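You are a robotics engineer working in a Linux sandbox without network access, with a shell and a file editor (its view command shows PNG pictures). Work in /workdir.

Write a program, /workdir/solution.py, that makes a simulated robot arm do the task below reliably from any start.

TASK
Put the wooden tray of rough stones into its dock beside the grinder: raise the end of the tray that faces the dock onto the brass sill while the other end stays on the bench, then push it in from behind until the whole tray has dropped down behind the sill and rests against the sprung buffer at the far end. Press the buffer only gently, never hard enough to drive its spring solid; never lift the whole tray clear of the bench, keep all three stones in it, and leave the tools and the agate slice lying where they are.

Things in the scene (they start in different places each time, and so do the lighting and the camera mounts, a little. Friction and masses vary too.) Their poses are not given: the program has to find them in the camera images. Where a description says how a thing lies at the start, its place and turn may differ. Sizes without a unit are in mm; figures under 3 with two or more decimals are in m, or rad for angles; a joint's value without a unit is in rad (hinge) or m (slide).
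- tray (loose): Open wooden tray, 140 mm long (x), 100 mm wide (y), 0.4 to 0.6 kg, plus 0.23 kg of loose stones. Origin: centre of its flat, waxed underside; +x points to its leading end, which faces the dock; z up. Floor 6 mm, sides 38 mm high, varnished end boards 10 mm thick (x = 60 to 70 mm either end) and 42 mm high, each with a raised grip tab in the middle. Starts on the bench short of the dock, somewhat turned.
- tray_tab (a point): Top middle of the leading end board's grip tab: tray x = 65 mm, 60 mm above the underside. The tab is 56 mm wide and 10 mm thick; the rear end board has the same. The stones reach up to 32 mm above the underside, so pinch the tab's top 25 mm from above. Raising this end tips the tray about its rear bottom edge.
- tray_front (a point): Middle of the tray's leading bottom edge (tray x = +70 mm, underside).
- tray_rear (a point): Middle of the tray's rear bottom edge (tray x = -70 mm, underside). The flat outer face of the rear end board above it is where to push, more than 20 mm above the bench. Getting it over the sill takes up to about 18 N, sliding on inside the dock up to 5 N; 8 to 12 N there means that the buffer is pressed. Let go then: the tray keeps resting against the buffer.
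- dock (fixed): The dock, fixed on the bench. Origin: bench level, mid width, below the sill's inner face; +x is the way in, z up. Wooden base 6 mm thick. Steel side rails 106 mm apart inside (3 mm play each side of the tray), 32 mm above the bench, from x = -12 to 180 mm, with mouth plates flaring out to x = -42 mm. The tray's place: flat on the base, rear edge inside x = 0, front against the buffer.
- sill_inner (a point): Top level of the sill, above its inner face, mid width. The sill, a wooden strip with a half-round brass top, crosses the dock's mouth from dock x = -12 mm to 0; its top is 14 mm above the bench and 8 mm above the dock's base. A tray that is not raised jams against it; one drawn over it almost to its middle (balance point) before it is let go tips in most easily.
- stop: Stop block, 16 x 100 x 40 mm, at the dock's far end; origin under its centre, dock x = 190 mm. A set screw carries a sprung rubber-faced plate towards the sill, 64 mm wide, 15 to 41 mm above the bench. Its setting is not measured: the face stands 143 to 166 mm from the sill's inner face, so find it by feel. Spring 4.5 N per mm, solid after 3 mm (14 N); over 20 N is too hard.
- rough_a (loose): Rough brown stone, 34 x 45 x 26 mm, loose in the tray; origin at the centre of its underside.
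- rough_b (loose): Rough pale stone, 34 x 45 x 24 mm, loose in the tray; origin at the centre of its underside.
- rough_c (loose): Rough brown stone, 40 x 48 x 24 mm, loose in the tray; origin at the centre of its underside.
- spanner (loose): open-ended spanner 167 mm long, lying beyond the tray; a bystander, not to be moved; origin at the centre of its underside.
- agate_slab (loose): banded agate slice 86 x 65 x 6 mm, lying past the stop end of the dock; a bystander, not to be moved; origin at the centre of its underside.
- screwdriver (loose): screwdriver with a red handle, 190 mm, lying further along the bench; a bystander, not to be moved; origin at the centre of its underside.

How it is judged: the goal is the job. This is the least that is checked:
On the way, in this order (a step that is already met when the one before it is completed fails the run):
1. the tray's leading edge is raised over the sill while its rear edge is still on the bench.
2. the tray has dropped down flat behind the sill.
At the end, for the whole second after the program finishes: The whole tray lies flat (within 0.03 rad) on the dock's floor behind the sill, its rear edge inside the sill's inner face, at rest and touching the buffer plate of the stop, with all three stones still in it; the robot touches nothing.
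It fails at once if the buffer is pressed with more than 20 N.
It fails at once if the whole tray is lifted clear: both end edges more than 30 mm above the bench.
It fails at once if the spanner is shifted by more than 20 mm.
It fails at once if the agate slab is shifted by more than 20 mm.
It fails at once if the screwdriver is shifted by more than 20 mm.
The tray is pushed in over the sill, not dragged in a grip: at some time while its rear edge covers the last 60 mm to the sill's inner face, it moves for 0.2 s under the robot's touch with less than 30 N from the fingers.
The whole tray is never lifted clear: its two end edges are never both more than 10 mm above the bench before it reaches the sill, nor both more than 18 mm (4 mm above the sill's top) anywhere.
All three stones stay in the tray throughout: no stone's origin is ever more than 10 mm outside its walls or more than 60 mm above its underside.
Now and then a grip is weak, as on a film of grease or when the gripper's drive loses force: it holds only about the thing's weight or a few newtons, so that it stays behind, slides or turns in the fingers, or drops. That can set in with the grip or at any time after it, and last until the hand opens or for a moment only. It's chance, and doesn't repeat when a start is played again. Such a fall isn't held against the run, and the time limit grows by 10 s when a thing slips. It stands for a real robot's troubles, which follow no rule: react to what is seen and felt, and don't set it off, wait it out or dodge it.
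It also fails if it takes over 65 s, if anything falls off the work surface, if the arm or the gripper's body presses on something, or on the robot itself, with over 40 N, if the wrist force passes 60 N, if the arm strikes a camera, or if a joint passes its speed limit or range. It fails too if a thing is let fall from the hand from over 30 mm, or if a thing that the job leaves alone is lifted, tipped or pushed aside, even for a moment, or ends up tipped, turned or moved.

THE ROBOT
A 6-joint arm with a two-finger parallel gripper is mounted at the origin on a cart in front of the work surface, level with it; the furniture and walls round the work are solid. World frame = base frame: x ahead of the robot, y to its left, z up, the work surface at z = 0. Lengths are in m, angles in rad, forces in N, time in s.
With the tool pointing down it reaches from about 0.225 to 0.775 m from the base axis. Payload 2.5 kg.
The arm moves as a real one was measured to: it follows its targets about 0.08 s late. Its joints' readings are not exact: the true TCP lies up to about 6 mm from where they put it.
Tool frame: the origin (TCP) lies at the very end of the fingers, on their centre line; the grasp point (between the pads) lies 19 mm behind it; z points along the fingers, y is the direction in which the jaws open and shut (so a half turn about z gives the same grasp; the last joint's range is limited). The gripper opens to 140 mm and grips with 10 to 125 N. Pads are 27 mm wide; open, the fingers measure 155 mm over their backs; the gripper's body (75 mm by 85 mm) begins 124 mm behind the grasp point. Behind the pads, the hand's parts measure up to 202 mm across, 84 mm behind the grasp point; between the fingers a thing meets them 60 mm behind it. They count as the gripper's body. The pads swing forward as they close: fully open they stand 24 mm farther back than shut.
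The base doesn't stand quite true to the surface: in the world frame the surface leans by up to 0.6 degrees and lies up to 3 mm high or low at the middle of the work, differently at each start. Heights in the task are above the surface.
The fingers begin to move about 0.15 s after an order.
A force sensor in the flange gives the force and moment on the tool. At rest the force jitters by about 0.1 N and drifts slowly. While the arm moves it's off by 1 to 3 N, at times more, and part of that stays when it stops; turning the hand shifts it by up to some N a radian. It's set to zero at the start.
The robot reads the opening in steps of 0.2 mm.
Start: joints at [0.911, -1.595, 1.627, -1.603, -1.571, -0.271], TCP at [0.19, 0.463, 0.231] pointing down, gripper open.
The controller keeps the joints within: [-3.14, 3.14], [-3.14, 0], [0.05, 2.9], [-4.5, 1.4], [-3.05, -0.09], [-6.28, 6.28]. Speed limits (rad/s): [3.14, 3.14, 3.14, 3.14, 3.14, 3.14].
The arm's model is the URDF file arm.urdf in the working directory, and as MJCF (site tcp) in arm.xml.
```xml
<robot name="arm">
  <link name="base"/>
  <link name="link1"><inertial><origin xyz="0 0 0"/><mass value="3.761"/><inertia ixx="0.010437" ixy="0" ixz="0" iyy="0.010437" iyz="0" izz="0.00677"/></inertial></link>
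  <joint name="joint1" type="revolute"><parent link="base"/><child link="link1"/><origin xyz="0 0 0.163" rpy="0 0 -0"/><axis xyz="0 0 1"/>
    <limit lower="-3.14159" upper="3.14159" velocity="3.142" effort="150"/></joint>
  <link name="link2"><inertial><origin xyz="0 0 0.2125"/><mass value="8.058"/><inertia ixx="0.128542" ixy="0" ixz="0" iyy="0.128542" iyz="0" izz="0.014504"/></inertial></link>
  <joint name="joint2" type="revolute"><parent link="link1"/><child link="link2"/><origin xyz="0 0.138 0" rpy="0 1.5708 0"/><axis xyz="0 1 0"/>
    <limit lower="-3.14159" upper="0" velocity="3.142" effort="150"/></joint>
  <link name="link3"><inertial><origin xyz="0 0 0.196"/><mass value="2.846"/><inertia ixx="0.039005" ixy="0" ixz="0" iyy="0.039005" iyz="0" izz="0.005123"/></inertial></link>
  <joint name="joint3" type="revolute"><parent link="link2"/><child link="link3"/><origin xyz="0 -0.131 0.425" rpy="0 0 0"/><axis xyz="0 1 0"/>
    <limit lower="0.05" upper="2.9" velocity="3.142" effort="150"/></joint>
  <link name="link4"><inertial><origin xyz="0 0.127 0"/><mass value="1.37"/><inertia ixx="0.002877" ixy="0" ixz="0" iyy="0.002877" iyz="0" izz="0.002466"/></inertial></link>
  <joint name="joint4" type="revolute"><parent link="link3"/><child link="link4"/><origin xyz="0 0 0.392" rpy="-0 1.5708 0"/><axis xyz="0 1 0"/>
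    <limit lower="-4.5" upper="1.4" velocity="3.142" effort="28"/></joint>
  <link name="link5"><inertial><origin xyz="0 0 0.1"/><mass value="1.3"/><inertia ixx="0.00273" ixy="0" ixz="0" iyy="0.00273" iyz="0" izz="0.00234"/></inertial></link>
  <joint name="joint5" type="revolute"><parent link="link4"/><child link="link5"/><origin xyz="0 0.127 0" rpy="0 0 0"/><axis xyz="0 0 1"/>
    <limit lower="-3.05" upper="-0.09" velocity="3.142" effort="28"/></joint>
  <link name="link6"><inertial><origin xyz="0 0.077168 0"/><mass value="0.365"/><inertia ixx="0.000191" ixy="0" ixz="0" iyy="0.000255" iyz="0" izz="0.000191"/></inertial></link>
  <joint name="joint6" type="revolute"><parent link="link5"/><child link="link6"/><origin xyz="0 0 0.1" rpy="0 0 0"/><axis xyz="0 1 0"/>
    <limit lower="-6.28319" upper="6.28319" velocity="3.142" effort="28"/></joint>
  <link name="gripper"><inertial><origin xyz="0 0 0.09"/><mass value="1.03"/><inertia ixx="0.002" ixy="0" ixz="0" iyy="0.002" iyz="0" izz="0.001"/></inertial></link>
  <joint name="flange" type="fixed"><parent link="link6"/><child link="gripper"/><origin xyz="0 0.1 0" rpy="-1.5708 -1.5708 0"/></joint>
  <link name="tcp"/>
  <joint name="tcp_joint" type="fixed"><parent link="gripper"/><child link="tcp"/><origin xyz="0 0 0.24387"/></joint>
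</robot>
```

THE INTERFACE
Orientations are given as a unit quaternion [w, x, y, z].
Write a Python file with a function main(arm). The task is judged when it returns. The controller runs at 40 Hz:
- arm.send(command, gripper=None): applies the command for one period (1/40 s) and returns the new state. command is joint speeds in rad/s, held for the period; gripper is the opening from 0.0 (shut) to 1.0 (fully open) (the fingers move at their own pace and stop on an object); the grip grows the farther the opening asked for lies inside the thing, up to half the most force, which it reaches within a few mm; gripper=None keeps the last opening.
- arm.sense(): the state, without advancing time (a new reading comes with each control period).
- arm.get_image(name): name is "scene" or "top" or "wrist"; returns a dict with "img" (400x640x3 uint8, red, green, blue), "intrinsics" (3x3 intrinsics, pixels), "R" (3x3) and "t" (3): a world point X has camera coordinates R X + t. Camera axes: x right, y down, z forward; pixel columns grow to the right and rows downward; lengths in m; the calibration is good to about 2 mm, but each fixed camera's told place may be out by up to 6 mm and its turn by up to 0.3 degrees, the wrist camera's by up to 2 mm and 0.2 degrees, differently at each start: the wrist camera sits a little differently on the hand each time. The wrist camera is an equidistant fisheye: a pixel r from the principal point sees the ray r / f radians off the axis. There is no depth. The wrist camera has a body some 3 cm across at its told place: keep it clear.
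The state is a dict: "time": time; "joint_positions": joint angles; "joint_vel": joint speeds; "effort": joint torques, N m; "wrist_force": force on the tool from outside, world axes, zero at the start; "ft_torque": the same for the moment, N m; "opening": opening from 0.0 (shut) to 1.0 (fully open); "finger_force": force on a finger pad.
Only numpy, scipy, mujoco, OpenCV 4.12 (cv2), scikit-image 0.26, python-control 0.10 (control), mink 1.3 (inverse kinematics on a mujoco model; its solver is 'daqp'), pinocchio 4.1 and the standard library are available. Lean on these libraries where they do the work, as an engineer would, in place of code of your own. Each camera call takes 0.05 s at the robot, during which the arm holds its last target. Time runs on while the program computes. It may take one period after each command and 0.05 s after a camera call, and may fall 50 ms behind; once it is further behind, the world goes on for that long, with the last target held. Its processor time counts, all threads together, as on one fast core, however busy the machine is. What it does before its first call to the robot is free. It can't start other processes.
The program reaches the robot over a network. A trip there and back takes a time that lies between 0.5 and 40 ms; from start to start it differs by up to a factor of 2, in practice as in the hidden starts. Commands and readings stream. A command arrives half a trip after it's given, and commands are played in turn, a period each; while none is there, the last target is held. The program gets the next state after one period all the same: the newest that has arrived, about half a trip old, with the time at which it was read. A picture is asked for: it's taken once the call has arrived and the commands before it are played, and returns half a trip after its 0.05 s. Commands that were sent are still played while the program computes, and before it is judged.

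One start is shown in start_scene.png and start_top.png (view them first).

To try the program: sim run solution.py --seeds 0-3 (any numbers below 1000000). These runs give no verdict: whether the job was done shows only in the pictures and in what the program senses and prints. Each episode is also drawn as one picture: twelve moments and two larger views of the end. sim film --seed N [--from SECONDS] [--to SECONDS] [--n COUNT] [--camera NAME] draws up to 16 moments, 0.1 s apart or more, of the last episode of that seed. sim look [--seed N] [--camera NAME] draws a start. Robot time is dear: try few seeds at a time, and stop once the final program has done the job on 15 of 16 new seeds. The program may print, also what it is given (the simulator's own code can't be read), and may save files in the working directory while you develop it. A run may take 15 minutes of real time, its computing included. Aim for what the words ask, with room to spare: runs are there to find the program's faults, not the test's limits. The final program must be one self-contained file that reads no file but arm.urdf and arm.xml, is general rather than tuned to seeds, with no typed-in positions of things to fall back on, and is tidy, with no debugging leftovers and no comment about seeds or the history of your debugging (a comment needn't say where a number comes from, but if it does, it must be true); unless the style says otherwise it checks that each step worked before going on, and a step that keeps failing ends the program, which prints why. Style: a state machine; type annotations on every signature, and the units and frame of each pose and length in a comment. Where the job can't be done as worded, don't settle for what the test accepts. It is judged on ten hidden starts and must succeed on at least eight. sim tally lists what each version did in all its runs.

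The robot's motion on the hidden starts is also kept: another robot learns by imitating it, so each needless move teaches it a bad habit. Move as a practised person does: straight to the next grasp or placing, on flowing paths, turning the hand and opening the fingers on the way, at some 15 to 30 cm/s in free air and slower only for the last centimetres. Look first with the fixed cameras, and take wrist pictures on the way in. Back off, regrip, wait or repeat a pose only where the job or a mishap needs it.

View /workdir/start_scene.png

View /workdir/start_top.png

```bash
cd /workdir; ls -la; cat arm.xml; sim --help; nproc
```

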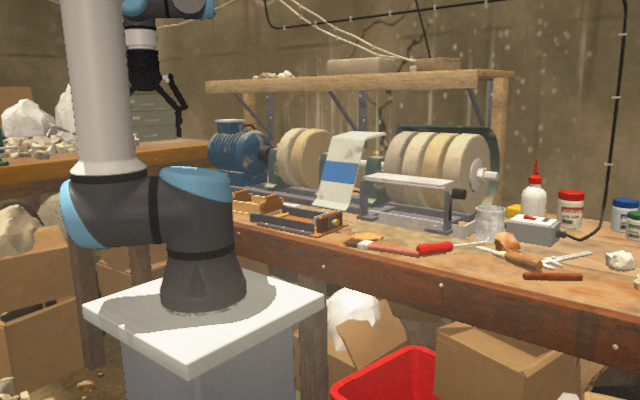

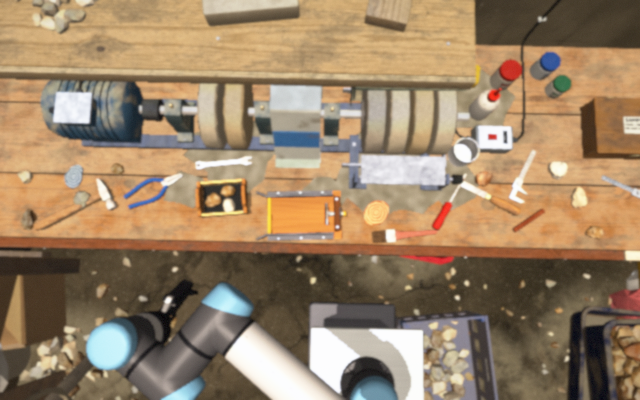

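```text
total 788
drwxr-xr-x  3 agent agent   4096 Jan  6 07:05 .
drwxr-xr-x 23 root  root    4096 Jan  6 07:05 ..
-rw-r--r--  1 agent agent   2854 Jan  1  1970 arm.urdf
-rw-r--r--  1 agent agent   1910 Jan  1  1970 arm.xml
drwxr-xr-x  2 agent agent   4096 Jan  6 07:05 pics
-rw-r--r--  1 agent agent 409767 Jan  1  1970 start_scene.png
-rw-r--r--  1 agent agent 370819 Jan  1  1970 start_top.png
<mujoco model="arm">
  <compiler angle="radian" eulerseq="XYZ"/>
  <worldbody>
    <body name="link1" pos="0 0 0.163" euler="0 0 -0">
      <joint name="joint1" axis="0 0 1" range="-3.14159 3.14159" armature="2.92"/>
      <inertial pos="0 0 0" mass="3.761" fullinertia="0.010437 0.010437 0.00677 0 0 0"/>
      <body name="link2" pos="0 0.138 0" euler="0 1.5708 0">
        <joint name="joint2" axis="0 1 0" range="-3.14159 0" armature="2.93"/>
        <inertial pos="0 0 0.2125" mass="8.058" fullinertia="0.128542 0.128542 0.014504 0 0 0"/>
        <body name="link3" pos="0 -0.131 0.425" euler="0 0 0">
          <joint name="joint3" axis="0 1 0" range="0.05 2.9" armature="2.59"/>
          <inertial pos="0 0 0.196" mass="2.846" fullinertia="0.039005 0.039005 0.005123 0 0 0"/>
          <body name="link4" pos="0 0 0.392" euler="-0 1.5708 0">
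            <joint name="joint4" axis="0 1 0" range="-4.5 1.4" armature="0.304"/>
            <inertial pos="0 0.127 0" mass="1.37" fullinertia="0.002877 0.002877 0.002466 0 0 0"/>
            <body name="link5" pos="0 0.127 0" euler="0 0 0">
              <joint name="joint5" axis="0 0 1" range="-3.05 -0.09" armature="0.299"/>
              <inertial pos="0 0 0.1" mass="1.3" fullinertia="0.00273 0.00273 0.00234 0 0 0"/>
              <body name="link6" pos="0 0 0.1" euler="0 0 0">
                <joint name="joint6" axis="0 1 0" range="-6.28319 6.28319" armature="0.292"/>
                <inertial pos="0 0.077168 0" mass="0.365" fullinertia="0.000191 0.000255 0.000191 0 0 0"/>
                <body name="gripper" pos="0 0.1 0" euler="-1.5708 -1.5708 0">
                  <inertial pos="0 0 0.090" mass="1.03" diaginertia="0.002 0.002 0.001"/>
                  <site name="tcp" pos="0 0 0.24387"/>
                </body>
              </body>
            </body>
          </body>
        </body>
      </body>
    </body>
  </worldbody>
</mujoco>usage: sim [-h] {run,look,film,tally} ...

positional arguments:
  {run,look,film,tally}

options:
  -h, --help            show this help message and exit
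4
```

```bash
cd /workdir; for c in run look film tally; do sim $c --help; done; sim look --seed 1 --camera wrist; ls pics; python -V
```

```text
usage: sim run [-h] [--seeds SEEDS] [--film] program

positional arguments:
  program

options:
  -h, --help     show this help message and exit
  --seeds SEEDS
  --film
usage: sim look [-h] [--seed SEED] [--camera CAMERA]

options:
  -h, --help       show this help message and exit
  --seed SEED
  --camera CAMERA
usage: sim film [-h] [--seed SEED] [--from START] [--to STOP] [--n N]
                [--camera CAMERA]

options:
  -h, --help       show this help message and exit
  --seed SEED
  --from START
  --to STOP
  --n N
  --camera CAMERA
usage: sim tally [-h] [program]

positional arguments:
  program

options:
  -h, --help  show this help message and exit
picture: /workdir/pics/look_1.png
look_1.png
Python 3.13.15
```

```bash
cd /workdir; mkdir -p data; cat > probe0.py <<'E'
import numpy as np, pickle, os, time
def main(arm):
    s=arm.sense(); d={n:arm.get_image(n) for n in ("top","scene","wrist")}
    d['s']=s
    k=len(os.listdir('data'))
    pickle.dump(d,open(f'data/p0_{time.time_ns()}.pkl','wb'))
    print(s)
    for n in ("top","scene","wrist"):
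        print(n,d[n]['intrinsics'],d[n]['R'],-np.array(d[n]['R']).T@d[n]['t'])
E
sim run probe0.py --seeds 0-7 | head -120; ls data pics
```

View /workdir/pics/look_1.png

```text
seed 0: ran (1.48 s)
  peaks (forces smoothed over 0.04 s; joint_speed as a share of its limit): {'wrist_N': 0.02, 'joint_speed': 0.0}
  printed:
    {'time': 0.0, 'joint_positions': array([ 0.910692, -1.5945  ,  1.627212, -1.6035  , -1.5708  , -0.27132 ]), 'joint_vel': array([ 0.00076151, -0.00041567, -0.00180619, -0.00042095, -0.00147959,
            0.00027816]), 'effort': array([-5.58536593e-03, -2.28365232e+01, -2.36784581e+01, -2.63055440e+00,
           -1.74752298e-02,  4.78428798e-03]), 'wrist_force': array([0., 0., 0.]), 'ft_torque': array([-6.42732260e-05, -9.04344824e-04,  5.47047589e-04]), 'finger_force': 0.0, 'opening': 0.9999999999999998}
    top [[478.20141784   0.         323.04334167]
     [  0.         478.20141784 198.3441359 ]
     [  0.           0.           1.        ]] [[ 0.00263972 -0.99999027 -0.00353522]
     [-0.99103876 -0.00214393 -0.13355739]
     [ 0.13354851  0.00385609 -0.99103478]] [0.35648075 0.14629462 1.37213628]
    scene [[482.35161699   0.         328.99084977]
     [  0.         482.35161699 195.81166413]
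     [  0.           0.           1.        ]] [[ 0.62875688 -0.77675784 -0.03622219]
     [-0.19377903 -0.11140429 -0.97469932]
     [ 0.75307003  0.619868   -0.22056559]] [-0.48664379 -0.70056598  0.36020573]
    wrist [[325.47597044   0.         323.24535692]
     [  0.         325.47597044 199.51872942]
     [  0.           0.           1.        ]] [[ 9.25040720e-01 -3.79867953e-01 -7.57979289e-05]
     [-3.71829220e-01 -9.05505885e-01  2.04455675e-01]
     [-7.77347941e-02 -1.89101641e-01 -9.78875820e-01]] [0.22228121 0.52279195 0.45564469]
seed 1: ran (1.47 s)
  peaks (forces smoothed over 0.04 s; joint_speed as a share of its limit): {'wrist_N': 0.02, 'joint_speed': 0.0}
  printed:
    {'time': 0.0, 'joint_positions': array([ 0.910704, -1.5945  ,  1.6272  , -1.6035  , -1.5708  , -0.271296]), 'joint_vel': array([-0.00046344,  0.00033149, -0.00135997, -0.00010735,  0.00186617,
            0.00119411]), 'effort': array([-2.24356121e-01, -2.24320047e+01, -2.36993689e+01, -2.64761698e+00,
           -9.43314014e-03,  1.10406750e-02]), 'wrist_force': array([0., 0., 0.]), 'ft_torque': array([0.01048187, 0.00698751, 0.00394968]), 'finger_force': 0.0, 'opening': 0.9999999999999998}
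    top [[478.20141784   0.         323.04334167]
     [  0.         478.20141784 198.3441359 ]
     [  0.           0.           1.        ]] [[-0.01916577 -0.99980252  0.00525283]
     [-0.99469598  0.01853632 -0.10117465]
     [ 0.1010573  -0.00716406 -0.99485481]] [0.36732554 0.1439888  1.3660599 ]
    scene [[482.35161699   0.         328.99084977]
     [  0.         482.35161699 195.81166413]
     [  0.           0.           1.        ]] [[ 0.63210657 -0.7748322  -0.00873767]
     [-0.18580573 -0.14061351 -0.97247317]
     [ 0.7522749   0.61633019 -0.23285099]] [-0.46748026 -0.67996222  0.37319186]
    wrist [[325.47597044   0.         323.24535692]
     [  0.         325.47597044 199.51872942]
     [  0.           0.           1.        ]] [[ 9.25040769e-01 -3.79867832e-01 -7.56520017e-05]
     [-3.71829122e-01 -9.05505902e-01  2.04455778e-01]
     [-7.77346766e-02 -1.89101801e-01 -9.78875799e-01]] [0.22228215 0.52279137 0.45564646]
seed 2: ran (1.47 s)
  peaks (forces smoothed over 0.04 s; joint_speed as a share of its limit): {'wrist_N': 0.02, 'joint_speed': 0.0}
  printed:
    {'time': 0.0, 'joint_positions': array([ 0.910716, -1.5945  ,  1.627212, -1.6035  , -1.570812, -0.271296]), 'joint_vel': array([-0.00054751, -0.00064737,  0.00163651, -0.00052364,  0.00182096,
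           -0.00144824]), 'effort': array([ 4.58364191e-02, -2.29600186e+01, -2.36730172e+01, -2.62657285e+00,
           -1.51835833e-02, -8.55106549e-03]), 'wrist_force': array([0., 0., 0.]), 'ft_torque': array([-0.00016091,  0.00152279,  0.00114832]), 'finger_force': 0.0, 'opening': 0.9999999999999998}
    top [[478.20141784   0.         323.04334167]
     [  0.         478.20141784 198.3441359 ]
     [  0.           0.           1.        ]] [[-0.02921239 -0.99948052 -0.01361359]
     [-0.99085613  0.03074969 -0.13137193]
     [ 0.1317223   0.00965143 -0.99123967]] [0.3398399  0.12604967 1.39279082]
    scene [[482.35161699   0.         328.99084977]
     [  0.         482.35161699 195.81166413]
     [  0.           0.           1.        ]] [[ 0.63301743 -0.7741368  -0.00107112]
     [-0.17505222 -0.14179343 -0.97429531]
     [ 0.75408597  0.61693341 -0.22527207]] [-0.49201611 -0.70138986  0.36241255]
    wrist [[325.47597044   0.         323.24535692]
     [  0.         325.47597044 199.51872942]
     [  0.           0.           1.        ]] [[ 9.25040769e-01 -3.79867833e-01 -7.56480131e-05]
     [-3.71829134e-01 -9.05505927e-01  2.04455645e-01]
     [-7.77346226e-02 -1.89101679e-01 -9.78875826e-01]] [0.22228235 0.52278946 0.45564829]
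seed 3: ran (1.48 s)
  peaks (forces smoothed over 0.04 s; joint_speed as a share of its limit): {'wrist_N': 0.04, 'joint_speed': 0.0}
  printed:
    {'time': 0.0, 'joint_positions': array([ 0.910704, -1.5945  ,  1.6272  , -1.6035  , -1.570788, -0.271296]), 'joint_vel': array([-8.25762743e-04,  6.57783496e-04,  4.61237664e-05,  4.21618629e-04,
           -6.36594149e-04, -5.40006873e-04]), 'effort': array([ 2.69702204e-01, -2.30555252e+01, -2.36689354e+01, -2.60949481e+00,
            7.45002016e-03, -1.69600760e-03]), 'wrist_force': array([0., 0., 0.]), 'ft_torque': array([-0.00825179,  0.00129246,  0.00629055]), 'finger_force': 0.0, 'opening': 0.9999999999999998}
    top [[478.20141784   0.         323.04334167]
     [  0.         478.20141784 198.3441359 ]
     [  0.           0.           1.        ]] [[-0.01238226 -0.9998982  -0.00709046]
     [-0.99188179  0.01317987 -0.1264785 ]
     [ 0.12655907  0.0054668  -0.99194401]] [0.34377655 0.13129822 1.38459067]
    scene [[482.35161699   0.         328.99084977]
     [  0.         482.35161699 195.81166413]
     [  0.           0.           1.        ]] [[ 0.64810533 -0.76094391  0.03039489]
     [-0.14579678 -0.1631527  -0.97576867]
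     [ 0.74746423  0.6279694  -0.21668331]] [-0.4854569  -0.68822831  0.36013896]
    wrist [[325.47597044   0.         323.24535692]
     [  0.         325.47597044 199.51872942]
     [  0.           0.           1.        ]] [[ 9.25040763e-01 -3.79867846e-01 -7.57423256e-05]
     [-3.71829134e-01 -9.05505943e-01  2.04455577e-01]
     [-7.77346848e-02 -1.89101580e-01 -9.78875841e-01]] [0.22228137 0.52279087 0.45564587]
seed 4: ran (1.47 s)
  peaks (forces smoothed over 0.04 s; joint_speed as a share of its limit): {'wrist_N': 0.02, 'joint_speed': 0.0}
  printed:
    {'time': 0.0, 'joint_positions': array([ 0.910704, -1.5945  ,  1.6272  , -1.603488, -1.5708  , -0.271296]), 'joint_vel': array([-0.00013352,  0.00041882, -0.00044802, -0.00083073, -0.00064953,
            0.00042028]), 'effort': array([-1.60761706e-01, -2.24751654e+01, -2.37077840e+01, -2.64429534e+00,
           -2.70025591e-02, -6.49325541e-03]), 'wrist_force': array([0., 0., 0.]), 'ft_torque': array([ 0.00146381, -0.0027378 ,  0.01281156]), 'finger_force': 0.0, 'opening': 0.9999999999999998}
    top [[478.20141784   0.         323.04334167]
     [  0.         478.20141784 198.3441359 ]
     [  0.           0.           1.        ]] [[-0.03269492 -0.99944446  0.00646624]
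     [-0.9910034   0.03157733 -0.13005816]
     [ 0.12978172 -0.01066031 -0.99148528]] [0.36621643 0.14385255 1.36537766]
    scene [[482.35161699   0.         328.99084977]
     [  0.         482.35161699 195.81166413]
     [  0.           0.           1.        ]] [[ 0.62966115 -0.77686694  0.00214303]
     [-0.19668194 -0.16208083 -0.96697778]
     [ 0.75156041  0.60844684 -0.2548517 ]] [-0.47301911 -0.67567032  0.39658749]
    wrist [[325.47597044   0.         323.24535692]
     [  0.         325.47597044 199.51872942]
     [  0.           0.           1.        ]] [[ 9.25040770e-01 -3.79867830e-01 -7.56238870e-05]
     [-3.71829150e-01 -9.05505960e-01  2.04455470e-01]
     [-7.77345338e-02 -1.89101527e-01 -9.78875863e-01]] [0.22228272 0.52279187 0.45564679]
seed 5: ran (1.47 s)
  peaks (forces smoothed over 0.04 s; joint_speed as a share of its limit): {'wrist_N': 0.02, 'joint_speed': 0.0}
  printed:
    {'time': 0.0, 'joint_positions': array([ 0.910704, -1.5945  ,  1.6272  , -1.603512, -1.5708  , -0.271308]), 'joint_vel': array([ 5.34299303e-04,  1.69246411e-03, -1.15373184e-03, -1.20957992e-03,
            2.68642065e-05, -1.67597389e-04]), 'effort': array([-8.08278446e-03, -2.29959140e+01, -2.36868371e+01, -2.61604535e+00,
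           -3.36469822e-02,  5.49429543e-03]), 'wrist_force': array([0., 0., 0.]), 'ft_torque': array([-0.01232973, -0.0043365 , -0.0010519 ]), 'finger_force': 0.0, 'opening': 0.9999999999999998}
    top [[478.20141784   0.         323.04334167]
     [  0.         478.20141784 198.3441359 ]
     [  0.           0.           1.        ]] [[-0.01974836 -0.99977881 -0.00723357]
     [-0.9897965   0.0205713  -0.14099542]
     [ 0.14111304  0.00437534 -0.98998382]] [0.33288825 0.12967915 1.39064228]
    scene [[482.35161699   0.         328.99084977]
     [  0.         482.35161699 195.81166413]
     [  0.           0.           1.        ]] [[ 0.62461207 -0.7806739  -0.02019963]
     [-0.17200213 -0.11229494 -0.97867518]
data:
p0_1799219139814695143.pkl
p0_1799219140111548422.pkl
p0_1799219140815357013.pkl
p0_1799219140825216676.pkl
p0_1799219151263551551.pkl
p0_1799219151474002920.pkl
p0_1799219151838490254.pkl
p0_1799219152026398388.pkl

pics:
look_1.png
```

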